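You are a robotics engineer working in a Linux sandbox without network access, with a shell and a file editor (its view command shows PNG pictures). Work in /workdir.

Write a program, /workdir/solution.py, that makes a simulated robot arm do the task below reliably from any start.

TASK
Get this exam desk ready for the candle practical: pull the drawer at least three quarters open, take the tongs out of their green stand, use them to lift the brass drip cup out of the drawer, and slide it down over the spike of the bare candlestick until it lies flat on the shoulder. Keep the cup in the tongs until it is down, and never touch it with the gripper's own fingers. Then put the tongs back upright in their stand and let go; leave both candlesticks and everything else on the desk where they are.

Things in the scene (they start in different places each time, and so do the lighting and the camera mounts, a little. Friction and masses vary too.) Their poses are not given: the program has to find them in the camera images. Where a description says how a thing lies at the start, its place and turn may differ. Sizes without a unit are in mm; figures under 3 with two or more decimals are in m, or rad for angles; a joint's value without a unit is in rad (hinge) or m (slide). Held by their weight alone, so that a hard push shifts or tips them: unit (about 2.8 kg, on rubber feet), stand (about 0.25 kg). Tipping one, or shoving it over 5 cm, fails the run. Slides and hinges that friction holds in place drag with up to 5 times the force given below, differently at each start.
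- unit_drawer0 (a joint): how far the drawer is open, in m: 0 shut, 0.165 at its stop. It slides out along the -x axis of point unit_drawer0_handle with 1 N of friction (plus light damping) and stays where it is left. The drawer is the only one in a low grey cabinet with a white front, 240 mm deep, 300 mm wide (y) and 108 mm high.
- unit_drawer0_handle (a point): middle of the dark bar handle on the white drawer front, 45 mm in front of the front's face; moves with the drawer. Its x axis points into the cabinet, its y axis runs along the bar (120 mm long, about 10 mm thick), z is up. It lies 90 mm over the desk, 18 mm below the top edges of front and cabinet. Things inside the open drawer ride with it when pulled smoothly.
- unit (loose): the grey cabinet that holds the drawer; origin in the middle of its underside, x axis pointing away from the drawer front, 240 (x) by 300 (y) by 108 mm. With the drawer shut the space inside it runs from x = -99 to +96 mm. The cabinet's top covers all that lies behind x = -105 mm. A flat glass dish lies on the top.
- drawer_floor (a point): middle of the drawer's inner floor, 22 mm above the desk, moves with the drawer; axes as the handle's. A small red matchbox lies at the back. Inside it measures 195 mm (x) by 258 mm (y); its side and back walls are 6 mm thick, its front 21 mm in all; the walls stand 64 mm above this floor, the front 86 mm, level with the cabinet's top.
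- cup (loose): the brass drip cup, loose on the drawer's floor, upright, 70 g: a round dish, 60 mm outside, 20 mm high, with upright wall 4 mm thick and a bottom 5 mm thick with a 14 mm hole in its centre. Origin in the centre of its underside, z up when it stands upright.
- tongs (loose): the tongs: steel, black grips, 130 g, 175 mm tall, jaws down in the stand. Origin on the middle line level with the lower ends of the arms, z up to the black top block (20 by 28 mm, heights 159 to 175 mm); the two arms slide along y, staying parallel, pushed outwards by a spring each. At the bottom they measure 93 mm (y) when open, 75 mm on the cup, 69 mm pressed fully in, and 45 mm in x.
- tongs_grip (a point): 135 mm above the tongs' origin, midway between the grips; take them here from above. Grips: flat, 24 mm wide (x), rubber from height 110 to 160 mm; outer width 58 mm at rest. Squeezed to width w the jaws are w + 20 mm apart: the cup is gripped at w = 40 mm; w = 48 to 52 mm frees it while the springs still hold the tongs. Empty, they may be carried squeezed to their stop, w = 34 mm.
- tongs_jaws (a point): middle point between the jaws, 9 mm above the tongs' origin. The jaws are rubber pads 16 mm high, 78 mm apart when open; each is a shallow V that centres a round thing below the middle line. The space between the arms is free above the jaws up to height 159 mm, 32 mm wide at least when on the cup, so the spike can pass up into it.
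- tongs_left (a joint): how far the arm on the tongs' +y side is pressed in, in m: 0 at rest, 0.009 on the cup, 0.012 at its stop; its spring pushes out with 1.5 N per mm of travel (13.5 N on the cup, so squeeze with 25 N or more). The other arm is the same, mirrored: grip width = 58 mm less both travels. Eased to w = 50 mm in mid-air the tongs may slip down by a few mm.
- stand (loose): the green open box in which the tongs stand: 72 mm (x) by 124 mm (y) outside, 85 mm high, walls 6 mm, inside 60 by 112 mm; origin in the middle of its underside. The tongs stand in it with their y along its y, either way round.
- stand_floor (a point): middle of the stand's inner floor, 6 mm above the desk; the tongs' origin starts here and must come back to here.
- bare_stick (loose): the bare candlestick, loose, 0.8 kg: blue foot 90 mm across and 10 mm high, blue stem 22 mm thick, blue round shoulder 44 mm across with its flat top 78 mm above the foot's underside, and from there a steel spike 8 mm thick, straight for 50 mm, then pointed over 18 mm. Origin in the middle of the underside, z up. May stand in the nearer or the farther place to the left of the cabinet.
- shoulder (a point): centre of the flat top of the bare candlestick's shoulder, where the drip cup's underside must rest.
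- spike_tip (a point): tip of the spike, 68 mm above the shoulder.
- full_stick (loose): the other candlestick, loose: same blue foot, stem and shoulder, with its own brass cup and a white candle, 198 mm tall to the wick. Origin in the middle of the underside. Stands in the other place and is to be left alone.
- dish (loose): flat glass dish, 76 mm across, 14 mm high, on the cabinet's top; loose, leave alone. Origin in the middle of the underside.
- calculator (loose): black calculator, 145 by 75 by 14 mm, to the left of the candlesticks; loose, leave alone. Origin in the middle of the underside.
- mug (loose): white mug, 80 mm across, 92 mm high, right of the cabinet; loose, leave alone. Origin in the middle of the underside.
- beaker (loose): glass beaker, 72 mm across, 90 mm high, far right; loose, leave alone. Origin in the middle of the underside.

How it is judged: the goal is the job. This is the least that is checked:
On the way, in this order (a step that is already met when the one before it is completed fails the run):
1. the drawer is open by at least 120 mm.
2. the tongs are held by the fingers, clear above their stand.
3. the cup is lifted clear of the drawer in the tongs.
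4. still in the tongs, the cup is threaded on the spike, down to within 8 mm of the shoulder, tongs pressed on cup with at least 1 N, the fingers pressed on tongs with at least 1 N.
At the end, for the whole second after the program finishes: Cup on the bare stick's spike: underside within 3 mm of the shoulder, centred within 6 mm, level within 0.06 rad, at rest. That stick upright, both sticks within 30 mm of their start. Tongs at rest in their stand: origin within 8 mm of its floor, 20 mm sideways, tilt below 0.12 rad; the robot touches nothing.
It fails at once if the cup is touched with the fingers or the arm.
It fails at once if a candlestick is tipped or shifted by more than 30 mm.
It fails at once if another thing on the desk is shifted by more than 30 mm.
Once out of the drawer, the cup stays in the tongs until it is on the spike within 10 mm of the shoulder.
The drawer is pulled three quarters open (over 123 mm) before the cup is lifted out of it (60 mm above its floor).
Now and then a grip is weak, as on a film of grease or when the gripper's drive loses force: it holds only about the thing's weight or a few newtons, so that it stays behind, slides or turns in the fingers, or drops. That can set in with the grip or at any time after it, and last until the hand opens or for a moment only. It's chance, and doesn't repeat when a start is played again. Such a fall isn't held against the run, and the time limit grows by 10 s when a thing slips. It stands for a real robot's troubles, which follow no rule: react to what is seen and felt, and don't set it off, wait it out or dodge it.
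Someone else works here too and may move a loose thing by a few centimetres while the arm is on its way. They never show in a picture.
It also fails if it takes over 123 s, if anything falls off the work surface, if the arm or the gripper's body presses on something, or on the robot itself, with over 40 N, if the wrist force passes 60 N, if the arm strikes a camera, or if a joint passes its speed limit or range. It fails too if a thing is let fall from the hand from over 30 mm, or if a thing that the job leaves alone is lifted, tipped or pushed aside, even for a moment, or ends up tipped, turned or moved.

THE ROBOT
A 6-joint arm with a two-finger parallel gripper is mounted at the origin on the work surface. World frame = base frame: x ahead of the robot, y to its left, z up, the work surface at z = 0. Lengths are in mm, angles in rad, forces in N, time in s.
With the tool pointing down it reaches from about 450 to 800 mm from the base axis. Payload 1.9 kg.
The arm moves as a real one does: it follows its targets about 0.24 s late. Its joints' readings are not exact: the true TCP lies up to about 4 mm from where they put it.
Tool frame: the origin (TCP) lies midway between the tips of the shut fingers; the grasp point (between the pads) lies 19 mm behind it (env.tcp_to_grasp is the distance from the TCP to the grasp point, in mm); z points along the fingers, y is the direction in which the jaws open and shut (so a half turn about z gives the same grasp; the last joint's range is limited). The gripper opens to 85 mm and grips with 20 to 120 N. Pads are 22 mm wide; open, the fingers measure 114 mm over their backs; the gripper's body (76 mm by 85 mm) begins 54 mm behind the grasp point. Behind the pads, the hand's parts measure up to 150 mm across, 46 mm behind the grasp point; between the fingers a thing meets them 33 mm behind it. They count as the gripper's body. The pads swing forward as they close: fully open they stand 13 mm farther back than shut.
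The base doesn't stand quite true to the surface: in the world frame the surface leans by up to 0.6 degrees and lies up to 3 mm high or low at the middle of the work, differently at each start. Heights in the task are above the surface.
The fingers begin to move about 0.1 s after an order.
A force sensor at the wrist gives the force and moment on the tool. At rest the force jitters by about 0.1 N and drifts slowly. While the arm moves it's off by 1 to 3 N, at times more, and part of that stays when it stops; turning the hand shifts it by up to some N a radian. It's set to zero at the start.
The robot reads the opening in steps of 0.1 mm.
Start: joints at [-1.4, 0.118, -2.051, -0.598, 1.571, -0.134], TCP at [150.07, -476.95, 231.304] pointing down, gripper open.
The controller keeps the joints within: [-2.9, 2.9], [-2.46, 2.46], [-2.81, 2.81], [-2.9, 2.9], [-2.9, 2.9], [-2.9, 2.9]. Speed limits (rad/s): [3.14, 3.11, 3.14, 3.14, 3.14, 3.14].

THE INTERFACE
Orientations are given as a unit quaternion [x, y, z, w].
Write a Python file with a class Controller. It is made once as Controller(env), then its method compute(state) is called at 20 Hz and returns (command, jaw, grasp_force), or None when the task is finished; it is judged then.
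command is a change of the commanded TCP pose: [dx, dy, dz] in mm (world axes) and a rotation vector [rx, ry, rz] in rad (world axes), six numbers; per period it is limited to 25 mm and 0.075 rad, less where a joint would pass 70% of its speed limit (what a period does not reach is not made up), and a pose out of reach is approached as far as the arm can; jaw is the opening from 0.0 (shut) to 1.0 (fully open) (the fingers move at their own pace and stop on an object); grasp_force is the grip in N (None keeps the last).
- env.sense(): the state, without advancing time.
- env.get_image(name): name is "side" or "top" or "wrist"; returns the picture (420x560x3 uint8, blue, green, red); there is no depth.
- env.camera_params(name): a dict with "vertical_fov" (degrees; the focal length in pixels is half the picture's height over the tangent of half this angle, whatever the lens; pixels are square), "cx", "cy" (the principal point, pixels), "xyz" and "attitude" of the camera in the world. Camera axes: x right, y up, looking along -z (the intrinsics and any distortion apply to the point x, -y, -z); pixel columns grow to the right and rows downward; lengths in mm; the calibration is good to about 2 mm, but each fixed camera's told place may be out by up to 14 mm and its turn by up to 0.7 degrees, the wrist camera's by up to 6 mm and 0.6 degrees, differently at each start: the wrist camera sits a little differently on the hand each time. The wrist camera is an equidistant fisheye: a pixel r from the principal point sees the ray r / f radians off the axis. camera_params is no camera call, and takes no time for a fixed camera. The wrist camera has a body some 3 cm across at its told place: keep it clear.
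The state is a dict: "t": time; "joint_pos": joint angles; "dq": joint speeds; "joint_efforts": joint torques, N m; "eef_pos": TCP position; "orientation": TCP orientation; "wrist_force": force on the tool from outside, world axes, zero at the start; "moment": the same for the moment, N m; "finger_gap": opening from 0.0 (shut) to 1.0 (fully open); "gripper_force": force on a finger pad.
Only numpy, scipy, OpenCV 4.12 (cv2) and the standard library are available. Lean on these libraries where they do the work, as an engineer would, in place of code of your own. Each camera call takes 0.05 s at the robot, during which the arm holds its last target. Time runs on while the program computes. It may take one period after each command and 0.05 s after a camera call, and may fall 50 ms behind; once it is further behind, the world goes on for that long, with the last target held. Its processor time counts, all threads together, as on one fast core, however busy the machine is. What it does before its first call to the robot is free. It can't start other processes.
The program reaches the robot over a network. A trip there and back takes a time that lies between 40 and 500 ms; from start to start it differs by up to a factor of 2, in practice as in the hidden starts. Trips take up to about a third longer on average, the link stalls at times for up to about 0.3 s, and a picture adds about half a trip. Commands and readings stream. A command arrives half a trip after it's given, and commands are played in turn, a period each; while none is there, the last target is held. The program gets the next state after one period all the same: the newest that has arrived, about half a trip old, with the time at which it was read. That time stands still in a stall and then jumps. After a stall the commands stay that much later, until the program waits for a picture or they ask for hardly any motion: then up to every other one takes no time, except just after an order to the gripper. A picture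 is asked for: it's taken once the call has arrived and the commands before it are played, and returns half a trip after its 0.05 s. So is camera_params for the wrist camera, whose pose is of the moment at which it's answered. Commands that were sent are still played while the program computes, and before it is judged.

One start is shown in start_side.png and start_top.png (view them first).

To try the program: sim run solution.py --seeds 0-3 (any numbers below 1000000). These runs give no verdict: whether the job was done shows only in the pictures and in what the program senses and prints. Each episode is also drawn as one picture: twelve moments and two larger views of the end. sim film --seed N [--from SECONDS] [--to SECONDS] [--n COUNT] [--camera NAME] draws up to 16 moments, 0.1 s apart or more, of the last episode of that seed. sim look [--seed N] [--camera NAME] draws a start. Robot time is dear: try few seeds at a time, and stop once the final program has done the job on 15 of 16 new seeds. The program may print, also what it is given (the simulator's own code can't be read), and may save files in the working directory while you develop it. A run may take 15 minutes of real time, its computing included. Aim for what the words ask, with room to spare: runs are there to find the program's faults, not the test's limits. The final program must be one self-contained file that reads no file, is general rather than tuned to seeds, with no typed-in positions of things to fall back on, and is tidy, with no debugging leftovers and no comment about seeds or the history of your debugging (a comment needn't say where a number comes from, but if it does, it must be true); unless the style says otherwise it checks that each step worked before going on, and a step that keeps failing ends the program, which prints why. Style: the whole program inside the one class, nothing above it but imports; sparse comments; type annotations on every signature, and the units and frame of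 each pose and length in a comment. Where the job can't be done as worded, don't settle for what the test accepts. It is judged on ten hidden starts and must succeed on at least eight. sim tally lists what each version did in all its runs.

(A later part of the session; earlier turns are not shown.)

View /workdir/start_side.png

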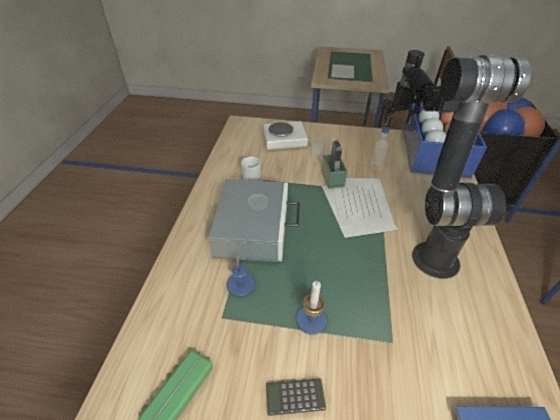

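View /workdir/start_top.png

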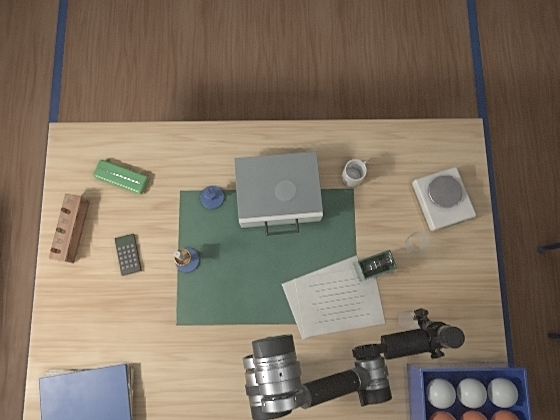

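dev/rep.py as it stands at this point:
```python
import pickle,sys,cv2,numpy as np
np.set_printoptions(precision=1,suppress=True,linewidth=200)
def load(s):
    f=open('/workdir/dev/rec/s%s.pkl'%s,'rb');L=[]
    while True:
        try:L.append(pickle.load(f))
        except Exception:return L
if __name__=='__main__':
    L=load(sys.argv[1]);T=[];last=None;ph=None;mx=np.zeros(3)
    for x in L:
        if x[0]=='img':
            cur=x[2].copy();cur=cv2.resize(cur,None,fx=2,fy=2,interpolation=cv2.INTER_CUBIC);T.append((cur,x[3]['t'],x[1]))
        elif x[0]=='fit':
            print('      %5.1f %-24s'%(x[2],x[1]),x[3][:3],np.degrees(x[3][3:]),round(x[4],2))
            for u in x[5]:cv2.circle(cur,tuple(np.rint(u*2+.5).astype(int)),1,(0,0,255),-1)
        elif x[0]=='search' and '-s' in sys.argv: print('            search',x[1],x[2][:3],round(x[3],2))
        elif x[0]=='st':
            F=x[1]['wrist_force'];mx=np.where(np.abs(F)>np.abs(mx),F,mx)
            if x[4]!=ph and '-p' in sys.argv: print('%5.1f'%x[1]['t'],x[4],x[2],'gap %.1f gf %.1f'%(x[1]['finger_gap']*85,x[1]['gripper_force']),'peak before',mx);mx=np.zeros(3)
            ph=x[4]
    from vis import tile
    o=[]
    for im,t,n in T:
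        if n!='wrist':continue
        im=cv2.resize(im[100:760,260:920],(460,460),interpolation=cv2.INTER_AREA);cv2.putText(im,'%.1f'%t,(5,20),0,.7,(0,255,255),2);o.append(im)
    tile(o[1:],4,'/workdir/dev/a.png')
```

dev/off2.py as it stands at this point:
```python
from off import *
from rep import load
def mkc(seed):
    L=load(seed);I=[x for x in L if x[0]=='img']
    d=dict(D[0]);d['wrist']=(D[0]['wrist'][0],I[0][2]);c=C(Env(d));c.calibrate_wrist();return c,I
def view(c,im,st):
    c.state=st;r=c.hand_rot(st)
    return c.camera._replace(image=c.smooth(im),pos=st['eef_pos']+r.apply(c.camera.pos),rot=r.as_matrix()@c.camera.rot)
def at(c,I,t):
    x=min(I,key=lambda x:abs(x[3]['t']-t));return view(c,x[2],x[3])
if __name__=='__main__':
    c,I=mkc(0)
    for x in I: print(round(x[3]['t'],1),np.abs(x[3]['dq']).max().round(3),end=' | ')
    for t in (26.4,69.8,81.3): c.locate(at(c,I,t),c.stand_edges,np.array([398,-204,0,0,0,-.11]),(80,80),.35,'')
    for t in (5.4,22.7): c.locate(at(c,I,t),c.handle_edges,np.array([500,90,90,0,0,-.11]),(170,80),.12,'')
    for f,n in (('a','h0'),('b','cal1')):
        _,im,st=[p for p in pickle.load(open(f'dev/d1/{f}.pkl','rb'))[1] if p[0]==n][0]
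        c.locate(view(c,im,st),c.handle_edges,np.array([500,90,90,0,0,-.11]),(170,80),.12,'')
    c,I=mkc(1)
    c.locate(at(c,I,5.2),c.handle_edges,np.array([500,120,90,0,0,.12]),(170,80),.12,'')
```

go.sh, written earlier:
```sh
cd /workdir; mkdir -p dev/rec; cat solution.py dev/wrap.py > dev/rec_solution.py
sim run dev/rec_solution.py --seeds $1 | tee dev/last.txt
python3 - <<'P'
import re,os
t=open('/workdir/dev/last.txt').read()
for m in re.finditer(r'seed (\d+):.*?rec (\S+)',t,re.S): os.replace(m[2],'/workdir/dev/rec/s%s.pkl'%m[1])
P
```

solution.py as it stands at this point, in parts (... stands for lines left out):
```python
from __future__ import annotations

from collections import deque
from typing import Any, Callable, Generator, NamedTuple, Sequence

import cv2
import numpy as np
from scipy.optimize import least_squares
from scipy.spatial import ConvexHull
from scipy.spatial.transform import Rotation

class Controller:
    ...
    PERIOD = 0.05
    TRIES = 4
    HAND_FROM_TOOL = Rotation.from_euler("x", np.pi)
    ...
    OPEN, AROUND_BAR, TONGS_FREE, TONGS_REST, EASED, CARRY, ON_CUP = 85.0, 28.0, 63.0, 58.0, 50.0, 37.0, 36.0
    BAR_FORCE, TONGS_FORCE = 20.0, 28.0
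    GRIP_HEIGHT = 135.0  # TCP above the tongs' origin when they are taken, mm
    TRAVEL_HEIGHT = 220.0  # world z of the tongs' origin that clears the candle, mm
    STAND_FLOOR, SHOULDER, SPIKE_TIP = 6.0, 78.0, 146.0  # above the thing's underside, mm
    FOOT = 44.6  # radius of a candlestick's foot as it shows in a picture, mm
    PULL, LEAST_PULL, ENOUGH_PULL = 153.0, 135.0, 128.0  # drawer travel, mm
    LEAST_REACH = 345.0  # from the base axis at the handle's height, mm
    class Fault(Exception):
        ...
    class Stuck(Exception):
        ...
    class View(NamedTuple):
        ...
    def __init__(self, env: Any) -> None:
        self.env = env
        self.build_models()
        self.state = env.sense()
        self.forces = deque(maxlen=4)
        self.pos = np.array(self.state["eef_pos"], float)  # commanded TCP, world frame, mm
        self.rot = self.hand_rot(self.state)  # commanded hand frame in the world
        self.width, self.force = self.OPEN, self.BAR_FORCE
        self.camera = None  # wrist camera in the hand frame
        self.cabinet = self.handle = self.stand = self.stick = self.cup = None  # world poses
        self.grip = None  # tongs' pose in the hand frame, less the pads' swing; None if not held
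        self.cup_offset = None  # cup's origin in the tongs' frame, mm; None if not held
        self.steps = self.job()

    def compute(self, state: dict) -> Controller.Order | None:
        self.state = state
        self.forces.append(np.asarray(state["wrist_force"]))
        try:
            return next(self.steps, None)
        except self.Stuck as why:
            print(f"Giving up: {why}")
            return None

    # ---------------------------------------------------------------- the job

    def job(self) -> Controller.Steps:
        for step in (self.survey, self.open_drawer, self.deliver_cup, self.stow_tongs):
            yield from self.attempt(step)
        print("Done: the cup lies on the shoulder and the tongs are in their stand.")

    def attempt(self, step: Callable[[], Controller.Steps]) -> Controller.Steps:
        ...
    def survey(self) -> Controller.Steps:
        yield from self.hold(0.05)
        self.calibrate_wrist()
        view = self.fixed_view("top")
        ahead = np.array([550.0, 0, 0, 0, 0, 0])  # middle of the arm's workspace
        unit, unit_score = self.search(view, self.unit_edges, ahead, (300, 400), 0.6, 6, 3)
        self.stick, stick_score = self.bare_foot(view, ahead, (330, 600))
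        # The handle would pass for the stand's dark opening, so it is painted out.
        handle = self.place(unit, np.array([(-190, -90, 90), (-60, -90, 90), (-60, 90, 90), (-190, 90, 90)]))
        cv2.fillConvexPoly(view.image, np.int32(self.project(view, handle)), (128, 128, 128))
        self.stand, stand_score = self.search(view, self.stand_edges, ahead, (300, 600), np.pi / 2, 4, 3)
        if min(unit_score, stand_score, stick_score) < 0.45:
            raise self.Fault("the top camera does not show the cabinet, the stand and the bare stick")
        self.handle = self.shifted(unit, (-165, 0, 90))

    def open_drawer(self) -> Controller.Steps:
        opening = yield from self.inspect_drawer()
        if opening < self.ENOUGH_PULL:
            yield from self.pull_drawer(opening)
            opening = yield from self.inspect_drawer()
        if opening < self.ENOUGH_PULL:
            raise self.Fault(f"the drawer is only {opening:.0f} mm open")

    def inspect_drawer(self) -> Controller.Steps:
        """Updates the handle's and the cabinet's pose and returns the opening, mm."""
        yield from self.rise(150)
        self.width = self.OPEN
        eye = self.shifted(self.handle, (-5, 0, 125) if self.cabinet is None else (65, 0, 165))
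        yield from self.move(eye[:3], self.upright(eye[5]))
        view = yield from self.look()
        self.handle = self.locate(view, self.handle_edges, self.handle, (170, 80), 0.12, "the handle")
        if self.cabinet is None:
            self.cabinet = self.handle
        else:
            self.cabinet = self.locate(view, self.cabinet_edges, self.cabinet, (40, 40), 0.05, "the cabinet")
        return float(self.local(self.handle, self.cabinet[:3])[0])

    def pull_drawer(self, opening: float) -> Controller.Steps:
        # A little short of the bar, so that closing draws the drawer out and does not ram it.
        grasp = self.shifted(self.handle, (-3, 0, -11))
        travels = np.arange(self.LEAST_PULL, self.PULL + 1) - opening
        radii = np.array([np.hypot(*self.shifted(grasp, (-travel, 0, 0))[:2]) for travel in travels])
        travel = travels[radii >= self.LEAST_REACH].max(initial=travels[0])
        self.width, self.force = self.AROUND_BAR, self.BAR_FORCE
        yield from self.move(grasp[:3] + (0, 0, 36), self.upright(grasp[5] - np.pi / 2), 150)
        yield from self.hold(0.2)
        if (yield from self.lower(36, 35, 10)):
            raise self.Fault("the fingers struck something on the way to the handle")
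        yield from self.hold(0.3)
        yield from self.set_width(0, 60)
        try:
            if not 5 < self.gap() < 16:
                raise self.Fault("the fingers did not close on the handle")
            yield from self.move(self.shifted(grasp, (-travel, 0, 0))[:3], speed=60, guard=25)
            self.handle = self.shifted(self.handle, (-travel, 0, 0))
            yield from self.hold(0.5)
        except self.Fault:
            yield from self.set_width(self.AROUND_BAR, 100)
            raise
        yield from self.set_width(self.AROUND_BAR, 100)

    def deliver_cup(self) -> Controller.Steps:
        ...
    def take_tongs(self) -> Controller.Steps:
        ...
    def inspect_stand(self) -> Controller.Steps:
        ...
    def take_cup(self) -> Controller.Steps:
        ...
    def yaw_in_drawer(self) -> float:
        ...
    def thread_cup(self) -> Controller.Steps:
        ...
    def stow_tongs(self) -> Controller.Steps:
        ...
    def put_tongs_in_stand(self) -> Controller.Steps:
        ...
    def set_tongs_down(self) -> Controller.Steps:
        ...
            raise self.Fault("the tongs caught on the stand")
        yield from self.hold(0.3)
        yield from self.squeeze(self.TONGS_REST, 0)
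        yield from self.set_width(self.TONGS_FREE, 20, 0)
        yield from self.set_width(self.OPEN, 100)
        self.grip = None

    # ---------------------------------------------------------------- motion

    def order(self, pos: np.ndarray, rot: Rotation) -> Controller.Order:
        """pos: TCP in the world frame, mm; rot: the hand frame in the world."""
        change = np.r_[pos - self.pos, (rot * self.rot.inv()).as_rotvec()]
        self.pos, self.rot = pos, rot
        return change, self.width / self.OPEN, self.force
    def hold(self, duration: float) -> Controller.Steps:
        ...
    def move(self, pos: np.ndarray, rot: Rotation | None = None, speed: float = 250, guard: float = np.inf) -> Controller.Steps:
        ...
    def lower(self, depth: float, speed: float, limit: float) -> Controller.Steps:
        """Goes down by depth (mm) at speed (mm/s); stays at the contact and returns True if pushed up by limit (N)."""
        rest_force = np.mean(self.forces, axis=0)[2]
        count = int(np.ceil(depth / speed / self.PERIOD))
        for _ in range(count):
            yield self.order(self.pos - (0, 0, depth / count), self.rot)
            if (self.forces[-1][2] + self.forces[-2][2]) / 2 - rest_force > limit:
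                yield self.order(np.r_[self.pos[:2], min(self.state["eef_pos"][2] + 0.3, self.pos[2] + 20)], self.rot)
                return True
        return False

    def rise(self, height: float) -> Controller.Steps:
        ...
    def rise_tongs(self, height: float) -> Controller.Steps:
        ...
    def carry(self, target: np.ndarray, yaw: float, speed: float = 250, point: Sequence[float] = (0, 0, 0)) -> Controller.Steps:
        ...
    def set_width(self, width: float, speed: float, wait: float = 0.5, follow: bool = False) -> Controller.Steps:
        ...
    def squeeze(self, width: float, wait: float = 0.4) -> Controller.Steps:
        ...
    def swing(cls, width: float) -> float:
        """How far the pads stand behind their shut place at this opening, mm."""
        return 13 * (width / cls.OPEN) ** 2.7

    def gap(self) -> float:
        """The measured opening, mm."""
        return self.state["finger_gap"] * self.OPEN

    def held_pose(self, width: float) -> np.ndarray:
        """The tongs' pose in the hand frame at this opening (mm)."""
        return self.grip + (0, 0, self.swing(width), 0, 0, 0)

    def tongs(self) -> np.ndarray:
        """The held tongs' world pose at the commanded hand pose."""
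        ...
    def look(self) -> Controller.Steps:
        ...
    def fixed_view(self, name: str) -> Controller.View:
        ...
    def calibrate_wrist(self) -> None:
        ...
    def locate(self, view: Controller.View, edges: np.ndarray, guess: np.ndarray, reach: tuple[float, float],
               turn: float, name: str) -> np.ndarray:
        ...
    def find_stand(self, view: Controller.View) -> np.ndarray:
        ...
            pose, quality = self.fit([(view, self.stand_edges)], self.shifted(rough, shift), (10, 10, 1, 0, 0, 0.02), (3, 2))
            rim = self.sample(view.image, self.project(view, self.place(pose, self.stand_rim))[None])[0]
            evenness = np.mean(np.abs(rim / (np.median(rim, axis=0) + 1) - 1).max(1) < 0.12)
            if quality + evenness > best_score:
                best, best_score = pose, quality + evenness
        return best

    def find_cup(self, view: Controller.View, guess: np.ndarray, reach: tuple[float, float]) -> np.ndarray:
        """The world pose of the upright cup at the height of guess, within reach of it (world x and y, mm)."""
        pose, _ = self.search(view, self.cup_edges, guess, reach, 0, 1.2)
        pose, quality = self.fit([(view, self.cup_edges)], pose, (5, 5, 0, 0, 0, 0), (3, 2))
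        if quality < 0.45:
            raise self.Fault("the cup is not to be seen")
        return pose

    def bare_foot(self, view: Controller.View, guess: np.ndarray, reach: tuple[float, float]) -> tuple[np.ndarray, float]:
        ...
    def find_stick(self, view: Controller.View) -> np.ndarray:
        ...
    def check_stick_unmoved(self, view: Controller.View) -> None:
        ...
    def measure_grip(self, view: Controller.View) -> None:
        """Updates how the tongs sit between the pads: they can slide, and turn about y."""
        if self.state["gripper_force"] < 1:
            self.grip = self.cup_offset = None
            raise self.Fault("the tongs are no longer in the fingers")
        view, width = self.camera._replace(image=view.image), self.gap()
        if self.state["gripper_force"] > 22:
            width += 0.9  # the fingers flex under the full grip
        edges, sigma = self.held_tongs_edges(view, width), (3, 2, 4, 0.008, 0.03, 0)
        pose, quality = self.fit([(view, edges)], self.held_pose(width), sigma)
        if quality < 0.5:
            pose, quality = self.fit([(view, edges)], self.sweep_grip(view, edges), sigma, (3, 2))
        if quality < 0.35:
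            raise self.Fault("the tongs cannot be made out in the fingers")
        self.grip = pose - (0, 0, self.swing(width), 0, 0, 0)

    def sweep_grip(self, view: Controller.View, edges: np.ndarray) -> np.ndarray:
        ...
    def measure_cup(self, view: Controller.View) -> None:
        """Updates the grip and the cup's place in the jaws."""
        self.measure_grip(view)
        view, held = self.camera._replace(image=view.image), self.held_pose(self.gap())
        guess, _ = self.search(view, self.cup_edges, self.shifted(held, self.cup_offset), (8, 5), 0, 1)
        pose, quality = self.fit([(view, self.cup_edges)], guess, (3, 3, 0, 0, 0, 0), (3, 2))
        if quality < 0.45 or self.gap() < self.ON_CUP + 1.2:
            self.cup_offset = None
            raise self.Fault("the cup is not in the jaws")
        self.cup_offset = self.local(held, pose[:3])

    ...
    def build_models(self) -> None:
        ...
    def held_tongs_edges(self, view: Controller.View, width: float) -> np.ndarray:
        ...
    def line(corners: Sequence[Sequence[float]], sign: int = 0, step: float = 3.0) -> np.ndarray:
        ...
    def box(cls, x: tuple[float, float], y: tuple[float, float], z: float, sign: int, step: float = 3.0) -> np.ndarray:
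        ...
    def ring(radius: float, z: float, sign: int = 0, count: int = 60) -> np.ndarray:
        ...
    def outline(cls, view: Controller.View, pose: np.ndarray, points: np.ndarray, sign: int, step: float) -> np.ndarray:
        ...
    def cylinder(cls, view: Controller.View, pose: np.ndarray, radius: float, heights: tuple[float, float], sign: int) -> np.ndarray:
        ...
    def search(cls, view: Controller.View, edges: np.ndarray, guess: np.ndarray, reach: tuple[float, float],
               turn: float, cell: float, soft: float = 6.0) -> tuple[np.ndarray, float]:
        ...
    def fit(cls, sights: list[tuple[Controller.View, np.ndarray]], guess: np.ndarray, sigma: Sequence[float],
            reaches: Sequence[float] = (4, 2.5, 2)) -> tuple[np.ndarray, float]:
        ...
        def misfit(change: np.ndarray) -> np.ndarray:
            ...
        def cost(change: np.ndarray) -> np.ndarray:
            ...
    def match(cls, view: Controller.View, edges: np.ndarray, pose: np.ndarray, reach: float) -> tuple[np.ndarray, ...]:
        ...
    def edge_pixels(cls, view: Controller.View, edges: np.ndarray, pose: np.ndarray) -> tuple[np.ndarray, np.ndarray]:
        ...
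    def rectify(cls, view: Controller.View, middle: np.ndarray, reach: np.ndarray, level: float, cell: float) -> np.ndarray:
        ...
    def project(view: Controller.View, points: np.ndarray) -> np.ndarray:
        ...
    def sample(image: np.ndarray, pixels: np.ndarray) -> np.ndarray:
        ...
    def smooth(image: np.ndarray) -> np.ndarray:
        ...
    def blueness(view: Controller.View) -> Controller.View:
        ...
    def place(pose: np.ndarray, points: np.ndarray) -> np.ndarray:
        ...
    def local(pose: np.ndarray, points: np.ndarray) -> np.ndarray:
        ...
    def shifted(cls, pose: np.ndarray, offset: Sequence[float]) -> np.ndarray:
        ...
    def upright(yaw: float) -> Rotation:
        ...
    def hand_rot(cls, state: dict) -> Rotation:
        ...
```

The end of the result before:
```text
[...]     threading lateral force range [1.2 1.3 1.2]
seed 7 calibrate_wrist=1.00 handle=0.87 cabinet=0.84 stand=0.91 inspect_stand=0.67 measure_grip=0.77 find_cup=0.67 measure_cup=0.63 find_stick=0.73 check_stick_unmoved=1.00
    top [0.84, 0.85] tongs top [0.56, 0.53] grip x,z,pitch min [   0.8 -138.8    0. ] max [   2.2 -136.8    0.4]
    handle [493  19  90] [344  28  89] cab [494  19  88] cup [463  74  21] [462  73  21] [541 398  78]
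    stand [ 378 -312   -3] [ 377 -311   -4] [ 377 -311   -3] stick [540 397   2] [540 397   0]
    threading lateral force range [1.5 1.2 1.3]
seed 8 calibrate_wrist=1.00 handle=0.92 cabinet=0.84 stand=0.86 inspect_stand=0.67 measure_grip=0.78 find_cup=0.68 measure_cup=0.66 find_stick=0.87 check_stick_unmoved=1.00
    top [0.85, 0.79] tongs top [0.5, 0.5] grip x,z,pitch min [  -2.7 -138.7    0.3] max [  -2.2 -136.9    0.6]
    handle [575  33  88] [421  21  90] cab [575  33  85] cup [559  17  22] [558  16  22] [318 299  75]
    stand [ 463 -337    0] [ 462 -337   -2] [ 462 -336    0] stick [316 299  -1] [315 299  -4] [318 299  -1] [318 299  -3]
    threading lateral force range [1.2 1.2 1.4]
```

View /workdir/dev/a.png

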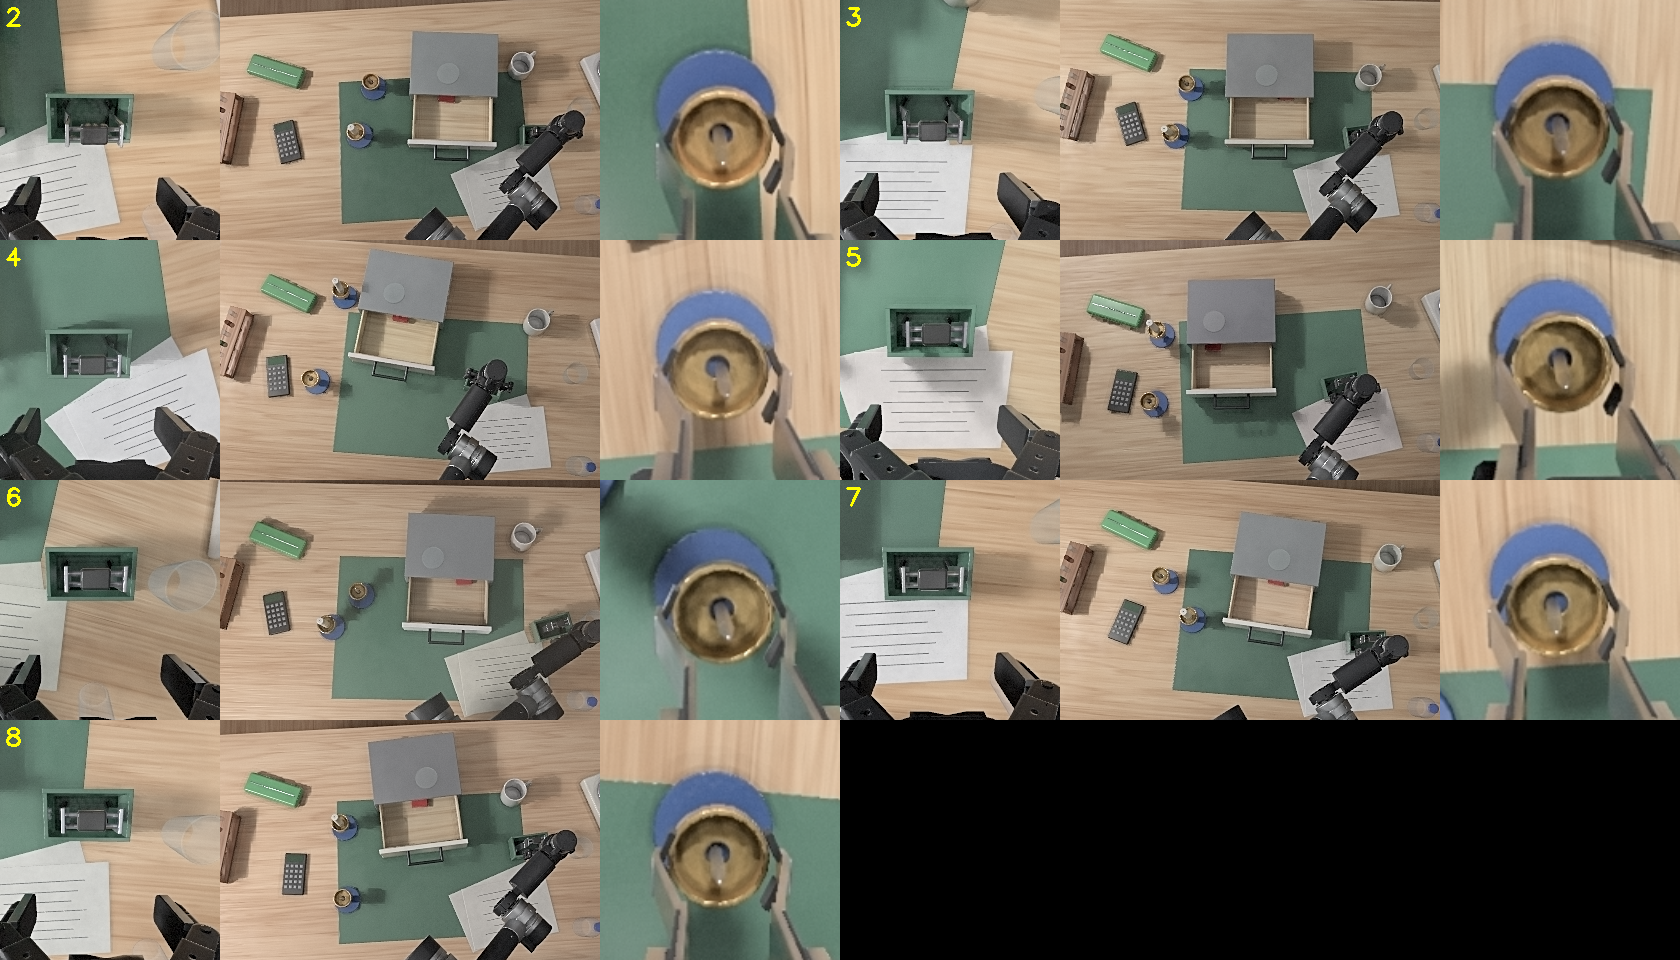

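```bash
cd /workdir; cat > dev/weak.py <<'E'
from rep import *
for s in sys.argv[1:]:
    S=[x for x in load(s) if x[0]=='st'];out=[]
    for i in range(20,len(S)):
        w=S[i][3]
        if all(x[3]==w for x in S[i-18:i]) and w in (0,36,37,50):
            st=S[i][1];g=st['finger_gap']*85;f=st['gripper_force']
            ok={0:8.5<g<9.4 and f>17,36:38.6<g<39.8 and f>24,37:37<g<37.7 and 13<f<17,50:49.6<g<50.4 and 3.8<f<7.5}[w]
            if not ok: out.append('%.1f:w%d g%.1f f%.1f'%(st['t'],w,g,f))
    print(s,len(out),out[:8])
E
python3 dev/weak.py 0 1 2 3 4 5 6 7 8; bash dev/go.sh 9-12;python3 dev/weak.py 9 10 11 12; python3 dev/sum.py 9 10 11 12
```

```text
0 0 []
1 0 []
2 0 []
3 0 []
4 0 []
5 0 []
6 0 []
7 0 []
8 0 []
seed 9: ran (71.31 s, 1.88 s of it while the program computed)
  peaks (forces smoothed over 0.04 s; joint_speed as a share of its limit): {'wrist_N': 17.15, 'joint_speed': 0.4}
  printed:
    rec /workdir/dev/rec/14520850000.pkl
    Done: the cup lies on the shoulder and the tongs are in their stand.
seed 10: ran (70.77 s, 1.78 s of it while the program computed)
  peaks (forces smoothed over 0.04 s; joint_speed as a share of its limit): {'wrist_N': 19.1, 'joint_speed': 0.4}
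  printed:
    rec /workdir/dev/rec/14520813093.pkl
    Done: the cup lies on the shoulder and the tongs are in their stand.
seed 11: ran (71.85 s, 1.88 s of it while the program computed)
  peaks (forces smoothed over 0.04 s; joint_speed as a share of its limit): {'wrist_N': 17.58, 'joint_speed': 0.41}
  printed:
    rec /workdir/dev/rec/14520825487.pkl
    Done: the cup lies on the shoulder and the tongs are in their stand.
seed 12: ran (74.82 s, 1.76 s of it while the program computed)
  peaks (forces smoothed over 0.04 s; joint_speed as a share of its limit): {'wrist_N': 21.1, 'joint_speed': 0.41}
  printed:
    rec /workdir/dev/rec/14520989814.pkl
    Done: the cup lies on the shoulder and the tongs are in their stand.
seed 9 drawn, picture: /workdir/pics/film_31_9.png
seed 10 drawn, picture: /workdir/pics/film_31_10.png
seed 11 drawn, picture: /workdir/pics/film_31_11.png
seed 12 drawn, picture: /workdir/pics/film_31_12.png
4 run
9 0 []
10 0 []
11 0 []
12 257 ['39.5:w36 g38.1 f36.0', '39.6:w36 g38.1 f36.0', '39.7:w36 g38.1 f36.0', '39.7:w36 g38.1 f36.0', '39.8:w36 g38.1 f36.0', '39.8:w36 g38.1 f36.0', '39.9:w36 g38.1 f35.9', '39.9:w36 g38.1 f36.1']
seed 9 calibrate_wrist=1.00 handle=0.91 cabinet=0.82 stand=0.89 inspect_stand=0.54 measure_grip=0.71 find_cup=0.69 measure_cup=0.69 find_stick=0.85 check_stick_unmoved=1.00
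    top [0.86, 0.75] tongs top [0.55, 0.53] grip x,z,pitch min [  -1.7 -138.9   -0.1] max [  -0.7 -137.1    0.3]
    handle [548  36  88] [395  25  89] cab [549  36  87] cup [522  92  21] [521  91  21] [463 360  71]
    stand [ 437 -281    1] [ 438 -280    0] [ 437 -280    1] stick [462 359  -4] [462 360  -7] [462 359  -6] [462 359  -7]
    threading lateral force range [1.4 1.3 1.3]
seed 10 calibrate_wrist=1.00 handle=0.85 cabinet=0.81 stand=0.87 inspect_stand=0.71 measure_grip=0.79 find_cup=0.69 measure_cup=0.64 find_stick=0.80 check_stick_unmoved=1.00
    top [0.83, 0.83] tongs top [0.52, 0.55] grip x,z,pitch min [  -3.4 -138.3    0.5] max [  -2.8 -136.2    0.7]
    handle [526 -62  90] [373 -48  91] cab [528 -61  88] cup [ 491 -108   23] [ 490 -110   23] [628 297  79]
    stand [ 424 -411    0] [ 424 -410   -2] [ 423 -410    0] stick [625 298   2] [625 298   1]
    threading lateral force range [1.3 1.5 1.2]
seed 11 calibrate_wrist=0.98 handle=0.91 cabinet=0.83 stand=0.87 inspect_stand=0.68 measure_grip=0.68 find_cup=0.66 measure_cup=0.67 find_stick=0.78 check_stick_unmoved=1.00
    top [0.86, 0.74] tongs top [0.56, 0.59] grip x,z,pitch min [  -0.7 -138.    -0.8] max [   1.1 -136.3    0.1]
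    handle [494 144  85] [342 158  86] cab [496 142  85] cup [456 208  18] [456 207  18] [314 376  68]
    stand [ 422 -190   -4] [ 421 -189   -5] [ 420 -189   -4] stick [312 374  -6] [312 374  -9] [313 374  -8] [313 374 -10]
    threading lateral force range [1.2 1.1 1.2]
seed 12 calibrate_wrist=1.00 handle=0.85 cabinet=0.82 stand=0.76 inspect_stand=0.67 measure_grip=0.70 find_cup=0.69 measure_cup=0.69 find_stick=0.80 check_stick_unmoved=1.00
    top [0.79, 0.75] tongs top [0.59, 0.61] grip x,z,pitch min [  -1.6 -138.3   -0.6] max [   0.2 -136.8   -0. ]
    handle [515 160  89] [362 170  89] cab [516 158  88] cup [475 127  21] [475 124  21] [326 354  74]
    stand [ 408 -222    1] [ 409 -214   -1] [ 407 -214    0] stick [325 354  -1] [325 354  -4] [325 353  -2] [325 353  -4]
    threading lateral force range [1.2 1.  1.2]
```

```bash
cd /workdir; cat > dev/moved.py <<'E'
from off2 import *
C.fit=classmethod(of);C.search=classmethod(os_)
for s in sys.argv[1:]:
    L=load(s);F=[x for x in L if x[0]=='fit'];sr=[x for x in L if x[0]=='search' and x[1]=='survey']
    c,I=mkc(s)
    h=[x for x in F if 'handle' in x[1]];st=[x for x in F if 'the stand' in x[1]];cu=[x for x in F if x[1]=='find_cup'];sk=[x for x in F if x[1]=='find_stick']
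    e=[x for x in L if x[0]=='st' and 'thread_cup/look' in x[4]]
    d=c.shifted(sr[0][2],(-165,0,0))[:2]-h[0][3][:2]
    g=c.shifted(h[-1][3],(140,0,-68));c0=c.find_cup(at(c,I,h[-1][2]),g,(80,105))
    k=(e[0][2][:2]+c.upright(h[-1][3][5]+np.pi/2).apply(c.camera.pos)[:2]-sk[0][3][:2]) if e else 0
    print(s,'top-wrist: handle',d,'stand',sr[1][2][:2]-st[0][3][:2],'stick',k,'| cup moved',(c0-cu[0][3])[:2],'cup in drawer',c.local(h[-1][3],cu[0][3][:3])[:2])
E
python3 dev/moved.py 1 2 3 4 5 6 7 8 9 10 11 12
```

```text
1 top-wrist: handle [-11.1  13.4] stand [-13.2  25.2] stick 0 | cup moved [-1.2 -0.2] cup in drawer [114.4 -17.5]
2 top-wrist: handle [13.6  3.3] stand [11.6 -1.9] stick [12.7  0.5] | cup moved [ 0.2 -1. ] cup in drawer [128.1  33.3]
3 top-wrist: handle [ 5.  -6.5] stand [  3.  -19.2] stick [  0.6 -15.6] | cup moved [-2.6  4.4] cup in drawer [110.6 -13.8]
4 top-wrist: handle [-8.3  0.5] stand [-6.9  7.2] stick [-3.5  3.2] | cup moved [ 0.5 -1.7] cup in drawer [127.6 -15.5]
5 top-wrist: handle [ 0.2 -5.3] stand [-5.6 -2.2] stick [ 4.8 -5.5] | cup moved [-0.5 -2. ] cup in drawer [105.1 -14.4]
6 top-wrist: handle [ -2.  -15.3] stand [-1.9 -6.4] stick [-2.  -7.4] | cup moved [0.  0.6] cup in drawer [142.2  17.4]
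7 top-wrist: handle [ 5.8 -3.2] stand [ 8.2 -4.1] stick [ 6.9 -2.6] | cup moved [-0.9 -0.2] cup in drawer [115.8  52.2]
8 top-wrist: handle [  2.3 -13.3] stand [ -0.5 -18.8] stick [  2.9 -12.1] | cup moved [-0.4 -0. ] cup in drawer [137.2 -14.8]
9 top-wrist: handle [17.5  2.6] stand [12.5  1. ] stick [18.9 -1.3] | cup moved [-0.2  1.1] cup in drawer [131.4  57.2]
10 top-wrist: handle [-3.1 -0.4] stand [-1.7  7.2] stick [-0.4  4.2] | cup moved [ 0.2 -0.7] cup in drawer [122.3 -50.7]
11 top-wrist: handle [-17.7   1.4] stand [-19.6  -1.6] stick [-19.9  -4.4] | cup moved [ 0.3 -0.9] cup in drawer [108.5  61.2]
12 top-wrist: handle [2.5 5.8] stand [ 2. 18.] stick [ 8.5 10.9] | cup moved [ 0.5 -2.8] cup in drawer [115.9 -34.7]
```

```bash
cd /workdir; cp solution.py dev/sol_v1.py; python3 - <<'E'
s=open('solution.py').read()
def rep(a,b):
    global s
    assert a in s,a
    s=s.replace(a,b)
a=s.index("    def pull_drawer(");b=s.index("    # ---------------------------------------------------------------- motion")
s=s[:a]+'''    def pull_drawer(self) -> Controller.Steps:
        # A little short of the bar, so that closing draws the drawer out and does not ram it.
        grasp = self.shifted(self.handle, (-3, 0, -11))
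        travels = np.arange(self.LEAST_PULL, self.PULL + 1) - self.opening()
        radii = np.array([np.hypot(*self.shifted(grasp, (-travel, 0, 0))[:2]) for travel in travels])
        travel = travels[radii >= self.LEAST_REACH].max(initial=travels[0])
        self.width, self.force = self.AROUND_BAR, self.BAR_FORCE
        yield from self.move(grasp[:3] + (0, 0, 36), self.upright(grasp[5] - np.pi / 2), 150)
        seen, _ = self.search((yield from self.look()), self.handle_edges, self.handle, (60, 4), 0, 1.5)
        if abs(self.local(self.handle, seen[:3])[0]) > 7:
            raise self.Fault("the cabinet has been moved")
        if (yield from self.lower(36, 30, 6)):
            raise self.Fault("the fingers struck something on the way to the handle")
        yield from self.hold(0.3)
        yield from self.set_width(0, 60)
        try:
            if not 5 < self.gap() < 16:
                raise self.Fault("the fingers did not close on the handle")
            yield from self.move(self.shifted(grasp, (-travel, 0, 0))[:3], speed=60, guard=30)
            self.handle = self.shifted(self.handle, (-travel, 0, 0))
            yield from self.hold(0.5)
        except self.Fault:
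            yield from self.set_width(self.AROUND_BAR, 100)
            raise
        yield from self.set_width(self.AROUND_BAR, 100)

    def deliver_cup(self) -> Controller.Steps:
        if self.grip is None:
            yield from self.attempt(self.take_tongs)
        if self.cup_offset is None:
            yield from self.take_cup()
        if not self.on_spike(self.cup):
            yield from self.thread_cup()
        yield from self.seat_cup()

    def inspect_tongs(self) -> Controller.Steps:
        """With the hand empty: updates the pose of the standing tongs, and of the stand if they are in it."""
        in_stand = np.hypot(*(self.resting - self.stand)[:2]) < 45
        yield from self.rise(225)
        self.width = self.OPEN
        if not in_stand:
            self.resting[2] = self.support(self.resting, 10)
        for _ in range(3):
            eye = self.shifted(self.resting, (-55, 0, 220))
            yield from self.rise(eye[2])
            yield from self.move(eye[:3], self.upright(eye[5]))
            view = yield from self.look()
            expected = self.resting
            if in_stand:
                self.stand = self.find_stand(view)
                self.resting = self.shifted(self.stand, (0, 0, self.STAND_FLOOR))
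            reach, turn = (14, 0) if in_stand else (60, 0.6)
            guess, score = self.search(view, self.tongs_top_edges, self.resting, (reach, reach), turn, 0.7)
            if score < (0.3 if in_stand else 0.4):
                raise self.Fault("the tongs do not stand upright where they were left")
            self.resting = self.fit([(view, self.tongs_top_edges)], guess, (3, 3, 0, 0, 0, turn / 20))[0]
            if np.hypot(*(self.resting - expected)[:2]) < 25:
                break

    def take_tongs(self) -> Controller.Steps:
        yield from self.inspect_tongs()
        floor = self.resting[2]
        grasp = self.shifted(self.resting, (0, 0, self.GRIP_HEIGHT))
        yield from self.move(grasp[:3] + (0, 0, 50), self.upright(grasp[5]), 120)
        seen, _ = self.search((yield from self.look()), self.tongs_top_edges, self.resting, (45, 45), 0, 0.7)
        if np.linalg.norm(seen - self.resting) > 8:
            raise self.Fault("the tongs have been moved")
        yield from self.move(grasp[:3], speed=55, guard=10)
        yield from self.hold(0.3)
        self.force = self.TONGS_FORCE
        yield from self.set_width(self.TONGS_FREE, 200, 0.1)
        yield from self.set_width(self.TONGS_REST, 20, 0)
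        self.grip = self.good_grip()
        yield from self.squeeze(self.CARRY)
        yield from self.move(self.pos + (0, 0, 22), speed=50)
        self.measure_grip((yield from self.look()))
        yield from self.let_go_if_slipped(floor)

    def let_go_if_slipped(self, floor: float) -> Controller.Steps:
        """Tongs that have slid, turned or sprung open are set down on the floor (world z, mm) to be taken anew."""
        if abs(self.grip[2] - self.good_grip()[2]) > 9 or abs(self.grip[4]) > 0.09 or self.gap() > max(self.width, 40) + 3:
            yield from self.set_tongs_down(floor)
            raise self.Fault("the tongs have slipped in the fingers")

    def take_cup(self) -> Controller.Steps:
        yield from self.spot_cup()
        on_spike = self.on_spike(self.cup)
        yaw = self.stick_yaw() if on_spike else self.clear_yaw()
        for _ in range(3):
            yield from self.carry(np.r_[self.cup[:2], self.tongs()[2]], yaw)
            yield from self.carry(self.cup[:3] + (0, 0, 30), yaw, 100)
            yield from self.squeeze(self.EASED)
            view = yield from self.look()
            self.measure_grip(view)
            expected, self.cup = self.cup, self.find_cup(view, self.cup, 50)
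            if np.hypot(*(self.cup - expected)[:2]) < 8:
                break
        yield from self.carry(self.cup[:3] + (0, 0, 27), yaw, 30)
        if (yield from self.lower(20, 15, 3)):
            raise self.Fault("the jaws came down on the cup")
        if on_spike:
            yield from self.move(self.pos - (0, 0, 4.5))
        else:
            if (yield from self.lower(18, 5, 2.5)):
                if self.tongs()[2] - self.cup[2] > 11:
                    raise self.Fault("the jaws came down on the cup")
                self.cup[2] = self.tongs()[2]
            yield from self.move(self.pos + (0, 0, self.cup[2] + 2.5 - self.tongs()[2]))
        yield from self.squeeze(self.ON_CUP)
        self.cup_offset = np.array([0, 0, -2.5])
        floor = self.support(self.cup, 10) if on_spike else self.cup[2]
        yield from self.move(self.pos + (0, 0, 7 if on_spike else 20), speed=50)
        view = yield from self.look()
        self.measure_grip(view)
        yield from self.let_go_if_slipped(floor)
        self.measure_cup(view)

    def spot_cup(self) -> Controller.Steps:
        """Finds the cup from above: in the drawer, or near where it was last felt in the jaws."""
        in_drawer = self.shifted(self.handle, (140, 0, -68))
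        expected = in_drawer if self.cup is None else np.r_[self.cup[:2], in_drawer[2:]]
        height = in_drawer[2] + 113 if self.cup is None else self.TRAVEL_HEIGHT
        yield from self.rise_tongs(height)
        yield from self.squeeze(self.CARRY)
        for back in (30, 100, -50):
            yield from self.carry(np.r_[self.shifted(expected, (-back, 0, 0))[:2], height], expected[5])
            view = yield from self.look()
            self.measure_grip(view)
            for level in (in_drawer[2], self.handle[2] - 90, self.handle[2] + 18, self.stick[2] + self.SHOULDER):
                with suppress(self.Fault):
                    cup = self.find_cup(view, np.r_[expected[:2], level, expected[3:]], 110 if self.cup is None else 180)
                    if abs(self.support(cup, self.SHOULDER) - level) < 1:
                        self.cup = cup
                        return
        raise self.Stuck("the cup is nowhere to be seen standing upright")

    def thread_cup(self) -> Controller.Steps:
        yaw = self.stick_yaw()
        yield from self.rise_tongs(self.TRAVEL_HEIGHT)
        for _ in range(3):
            under_camera = self.stick[:2] - self.upright(yaw).apply(self.camera.pos)[:2]
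            yield from self.carry(np.r_[under_camera, self.TRAVEL_HEIGHT], yaw)
            view = yield from self.look()
            self.measure_grip(view)
            self.measure_cup(view)
            expected, self.stick = self.stick, self.find_stick(view)
            if np.hypot(*(self.stick - expected)[:2]) < 12:
                break
        tip = self.place(self.stick, np.array([0, 0, self.SPIKE_TIP]))
        yield from self.carry(np.r_[tip[:2], self.TRAVEL_HEIGHT], yaw, 150, self.cup_offset)
        yield from self.carry(tip + (0, 0, 12), yaw, 100, self.cup_offset)
        view = yield from self.look()
        self.measure_grip(view)
        self.measure_cup(view)
        self.check_stick_unmoved(view)
        yield from self.carry(tip + (0, 0, 7), yaw, 30, self.cup_offset)
        if (yield from self.lower(23, 11, 4)):
            self.measure_grip((yield from self.look()))
            raise self.Fault("the cup caught on the spike's tip")
        yield from self.lower(45, 28, 6)
        self.cup = self.shifted(self.stick, (0, 0, self.SHOULDER))

    def seat_cup(self) -> Controller.Steps:
        seat = self.shifted(self.stick, (0, 0, self.SHOULDER))
        touched = yield from self.lower(20, 5, 3)
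        view = yield from self.look()
        self.measure_grip(view)
        self.measure_cup(view)
        height = self.place(self.tongs(), self.cup_offset)[2] - seat[2]
        if not touched or height > 9:
            raise self.Fault("the cup is not down on the shoulder")
        yield from self.squeeze(self.EASED)
        self.cup_offset = None
        yield from self.move(self.pos + (0, 0, 30), speed=45)
        yield from self.squeeze(self.CARRY, 0)
        self.cup = self.find_cup((yield from self.look()), seat, 20)
        if not self.on_spike(self.cup):
            raise self.Fault("the cup does not lie on the shoulder")

    def stow_tongs(self) -> Controller.Steps:
        if self.grip is None:
            yield from self.attempt(self.take_tongs)
        yield from self.rise_tongs(115)
        if np.hypot(*(self.pos - self.stand[:3])[:2]) > 80:
            yield from self.rise_tongs(self.TRAVEL_HEIGHT)
            yield from self.carry(np.r_[self.stand[:2], self.TRAVEL_HEIGHT], self.stand[5])
        for _ in range(3):
            yield from self.carry(self.stand[:3] + (0, 0, 115), self.stand[5], 130)
            view = yield from self.look()
            self.measure_grip(view)
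            expected, self.stand = self.stand, self.find_stand(view)
            if np.hypot(*(self.stand - expected)[:2]) < 5:
                break
        yield from self.carry(self.stand[:3] + (0, 0, 92), self.stand[5], 60)
        if (yield from self.lower(16, 16, 3)):
            raise self.Fault("the tongs struck the stand's rim")
        yield from self.set_tongs_down(self.stand[2] + self.STAND_FLOOR)
        yield from self.inspect_tongs()
        if np.hypot(*(self.resting - self.stand)[:2]) > 13:
            raise self.Fault("the tongs do not stand straight")

    def set_tongs_down(self, floor: float) -> Controller.Steps:
        """Lowers the tongs onto a floor at this world z (mm) and opens the fingers."""
        if (yield from self.lower(self.tongs()[2] - floor - 6, 40, 4)) or (yield from self.lower(15, 6, 2.5)):
            if self.tongs()[2] - floor > 12:
                self.measure_grip((yield from self.look()))
            if self.tongs()[2] - floor > 12:
                raise self.Fault("the tongs caught on something on their way down")
        yield from self.hold(0.3)
        self.resting = np.r_[self.tongs()[:2], floor, 0, 0, self.tongs()[5]]
        self.cup_offset = None
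        yield from self.squeeze(self.TONGS_REST, 0)
        yield from self.set_width(self.TONGS_FREE, 20, 0)
        yield from self.set_width(self.OPEN, 100)
        self.grip = None

    # ---------------------------------------------------------------- the layout

    def opening(self) -> float:
        """How far the drawer is open, mm."""
        return self.local(self.handle, self.cabinet[:3])[0]

    def on_spike(self, cup: np.ndarray) -> bool:
        """Whether a cup at this world pose lies on the bare stick's shoulder."""
        return np.linalg.norm(self.local(self.stick, cup[:3]) - (0, 0, self.SHOULDER)) < 7

    def support(self, pose: np.ndarray, on_stick: float) -> float:
        """World z (mm) of what a thing at this world pose stands on; on_stick is its height (mm) on the bare stick."""
        x, y, _ = self.local(self.handle, pose[:3])
        if np.hypot(*(pose - self.stick)[:2]) < 20:
            return self.stick[2] + on_stick
        if abs(y) > 150 or not 45 < x < 285 + self.opening():
            return self.handle[2] - 90
        return self.handle[2] + (18 if x > 60 + self.opening() else -68)

    def stick_yaw(self) -> float:
        """The world yaw that turns the tongs' narrow side to the cabinet beside the stick."""
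        return self.handle[5] + np.pi / 2

    def clear_yaw(self) -> float:
        """The world yaw nearest to the drawer's at which the eased tongs on the cup clear the drawer's walls."""
        # Footprint in the tongs' frame, mm.
        corners = np.array([(x * a, y * b, 0) for x, y in ((12, 43), (23, 34)) for a in (1, -1) for b in (1, -1)])
        clearances = {}
        for turn in (0, 0.4, -0.4, 0.8, -0.8, 1.2, -1.2, np.pi / 2):
            x, y, _ = self.local(self.handle, self.place(np.r_[self.cup[:5], self.handle[5] + turn], corners)).T
            inside = min(x.min() - 66, 60 + self.opening() - x.max(), 129 - np.abs(y).max())
            outside = np.maximum(-5 - x, np.abs(y) - 150).min()
            clearances[turn] = min(max(inside, outside), 6)
        return self.handle[5] + max(clearances, key=clearances.get)

'''+s[b:]
rep("from collections import deque\n","from collections import deque\nfrom contextlib import suppress\n")
rep("""        opening = yield from self.inspect_drawer()
        if opening < self.ENOUGH_PULL:
            yield from self.pull_drawer(opening)
            opening = yield from self.inspect_drawer()
        if opening < self.ENOUGH_PULL:
            raise self.Fault(f"the drawer is only {opening:.0f} mm open")
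""","""        yield from self.inspect_drawer()
        if self.opening() < self.ENOUGH_PULL:
            yield from self.pull_drawer()
            yield from self.inspect_drawer()
        if self.opening() < self.ENOUGH_PULL:
            raise self.Fault(f"the drawer is only {self.opening():.0f} mm open")
""")
rep('''        """Updates the handle's and the cabinet's pose and returns the opening, mm."""\n''','')
rep("        return float(self.local(self.handle, self.cabinet[:3])[0])\n","")
rep("""            raise self.Fault("the cabinet has been moved")""","""            if self.opening() < 1:
                self.cabinet = None
            raise self.Fault("the cabinet has been moved")""")
rep("(40, 40), 0.05, \"the cabinet\")","(50, 50), 0.08, \"the cabinet\")")
rep("        self.handle = self.shifted(unit, (-165, 0, 90))\n","        self.handle = self.shifted(unit, (-165, 0, 90))\n        self.resting = self.shifted(self.stand, (0, 0, self.STAND_FLOOR))\n")
rep("""        self.cabinet = self.handle = self.stand = self.stick = self.cup = None  # world poses
""","""        self.handle = self.stand = self.stick = None  # world poses
        self.cabinet = None  # world pose of the handle with the drawer shut
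        self.resting = self.cup = None  # world poses at which the tongs and the cup were last seen or felt
""")
rep("""        try:
            return next(self.steps, None)""","""        self.feel()
        try:
            return next(self.steps, None)""")
rep("""    # ---------------------------------------------------------------- the job
""","""    def feel(self) -> None:
        \"\"\"Notes where the held things last pressed on the fingers, in case they are lost.\"\"\"
        below = np.r_[self.state["eef_pos"][:2], 0, 0, 0, self.hand_rot(self.state).as_euler("xyz")[2]]
        if self.grip is not None and self.state["gripper_force"] > 1:
            self.resting = below
        if self.cup_offset is not None and self.cup_felt() and not self.on_spike(self.cup):
            self.cup = np.r_[below[:2], self.cup[2:]]

    # ---------------------------------------------------------------- the job
""")
rep("""    def held_pose(self""","""    def cup_felt(self) -> bool:
        \"\"\"Whether the fingers press harder than the tongs' springs alone allow.\"\"\"
        return self.state["gripper_force"] > 21 and self.gap() < 43

    def good_grip(self) -> np.ndarray:
        \"\"\"The grip (hand frame) of tongs that have not slipped.\"\"\"
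        return np.array([0, 0, -self.GRIP_HEIGHT - self.swing(self.TONGS_REST), 0, 0, 0])

    def held_pose(self""")
rep("""        if self.state["gripper_force"] > 22:""","        if self.cup_felt():")
rep('''        """Updates the grip and the cup's place in the jaws."""
        self.measure_grip(view)
''','''        """Updates the cup's place in the jaws."""
''')
rep("if quality < 0.45 or self.gap() < self.ON_CUP + 1.2:","if quality < 0.35 or not self.cup_felt():")
rep("""guess: np.ndarray, reach: tuple[float, float]) -> np.ndarray:
        \"\"\"The world pose of the upright cup at the height of guess, within reach of it (world x and y, mm).\"\"\"
        pose, _ = self.search(view, self.cup_edges, guess, reach, 0, 1.2)""","""guess: np.ndarray, reach: float) -> np.ndarray:
        \"\"\"The world pose of the upright cup at the height of guess, within reach of it (mm).\"\"\"
        pose, _ = self.search(view, self.cup_edges, guess, (reach, reach), 0, 1.2)""")
rep("""        count = int(np.ceil(depth / speed / self.PERIOD))""","""        count = int(np.ceil(depth / speed / self.PERIOD))""")
open('solution.py','w').write(s)
E
cat >> dev/wrap.py <<'E'
E
cat > dev/inj.py <<'E'

_B2 = Controller
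class Controller(_B2):
    # INJ: list of (phase substring, seconds into it, action, value, duration)
    def compute(s, st):
        o = super().compute(st)
        if not hasattr(s, '_inj'): s._inj = [list(x) + [0] for x in INJ]
        w = s._where()
        for j in s._inj:
            if j[5] or j[0] in w: j[5] += 1
            t = j[5] * .05 - j[1]
            if j[5] and 0 < t <= j[4] + 1e-6:
                if t < .06: print('inject', j[:5], st['t'], s.pos.round())
                if j[2] == 'jaw' and o: o = (o[0], j[3] / 85, o[2])
                elif j[2] != 'jaw' and t < .06:
                    for n in j[2].split(): setattr(s, n, getattr(s, n) + np.r_[j[3], 0, 0, 0, 0])
        return o
E
cat > dev/goi.sh <<'E'
cd /workdir; (cat solution.py dev/wrap.py; echo "INJ=$2"; cat dev/inj.py) > dev/inj_$1.py
sim run dev/inj_$1.py --seeds $1 | tee dev/last_$1.txt
mv $(grep -o '/workdir/dev/rec/[0-9]*.pkl' dev/last_$1.txt) dev/rec/s$1.pkl
E
bash dev/goi.sh 1 "[('open_drawer/inspect',0,'stick stand resting',(40,-35),.05),('take_cup/move',1.3,'jaw',54,2.5)]" > dev/o1 &
bash dev/goi.sh 2 "[('thread_cup/carry',.9,'jaw',50,.5)]" > dev/o2 &
bash dev/goi.sh 3 "[('take_cup/lower',.3,'jaw',70,.7)]" > dev/o3 &
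bash dev/goi.sh 4 "[('spot_cup/carry',1.0,'jaw',62,.7)]" > dev/o4 & wait; cat dev/o[1-4]
```

```text
seed 1: ran (63.04 s, 2.54 s of it while the program computed)
  peaks (forces smoothed over 0.04 s; joint_speed as a share of its limit): {'wrist_N': 17.84, 'joint_speed': 0.4}
  printed:
    rec /workdir/dev/rec/14739982506.pkl
    inject ['open_drawer/inspect', 0, 'stick stand resting', (40, -35), 0.05] 0.0 [ 150. -476.  231.]
    inject ['take_cup/move', 1.3, 'jaw', 54, 2.5] 40.5583 [474.  83. 163.]
    46.6 s, deliver_cup: the tongs have slipped in the fingers
    Giving up: the cup is nowhere to be seen standing upright
seed 1 drawn, picture: /workdir/pics/film_33_1.png
1 run
seed 2: ran (91.54 s, 1.92 s of it while the program computed)
  peaks (forces smoothed over 0.04 s; joint_speed as a share of its limit): {'wrist_N': 15.41, 'joint_speed': 0.45}
  printed:
    rec /workdir/dev/rec/14739978666.pkl
    inject ['thread_cup/carry', 0.9, 'jaw', 50, 0.5] 42.6417 [573.  47. 358.]
    44.6 s, deliver_cup: the cup is not in the jaws
    75.6 s, deliver_cup: the cup is not down on the shoulder
    81.0 s, deliver_cup: the cup does not lie on the shoulder
    90.1 s, deliver_cup: the cup is not to be seen
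    Giving up: it keeps failing in deliver_cup: the cup is not to be seen
seed 2 drawn, picture: /workdir/pics/film_35_2.png
1 run
seed 3: ran (80.63 s, 1.88 s of it while the program computed)
  peaks (forces smoothed over 0.04 s; joint_speed as a share of its limit): {'wrist_N': 19.99, 'joint_speed': 0.4}
  printed:
    rec /workdir/dev/rec/14740041515.pkl
    inject ['take_cup/lower', 0.3, 'jaw', 70, 0.7] 33.15 [452.  25. 177.]
    inject ['take_cup/lower', 0.3, 'jaw', 70, 0.7] 33.2417 [452.  25. 176.]
    34.5 s, deliver_cup: the jaws came down on the cup
    44.2 s, deliver_cup: the jaws came down on the cup
    53.9 s, deliver_cup: the jaws came down on the cup
    79.2 s, deliver_cup: the cup is not down on the shoulder
    Giving up: it keeps failing in deliver_cup: the cup is not down on the shoulder
seed 3 drawn, picture: /workdir/pics/film_34_3.png
1 run
seed 4: ran (36.28 s, 2.48 s of it while the program computed)
  peaks (forces smoothed over 0.04 s; joint_speed as a share of its limit): {'wrist_N': 17.46, 'joint_speed': 0.4}
  printed:
    rec /workdir/dev/rec/14739979787.pkl
    inject ['spot_cup/carry', 1.0, 'jaw', 62, 0.7] 28.7167 [522.  97. 275.]
    29.9 s, deliver_cup: the tongs are no longer in the fingers
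    31.5 s, take_tongs: the tongs do not stand upright where they were left
    32.5 s, take_tongs: the tongs do not stand upright where they were left
    33.6 s, take_tongs: the tongs do not stand upright where they were left
    34.6 s, take_tongs: the tongs do not stand upright where they were left
    Giving up: it keeps failing in take_tongs: the tongs do not stand upright where they were left
seed 4 drawn, picture: /workdir/pics/film_32_4.png
1 run
```

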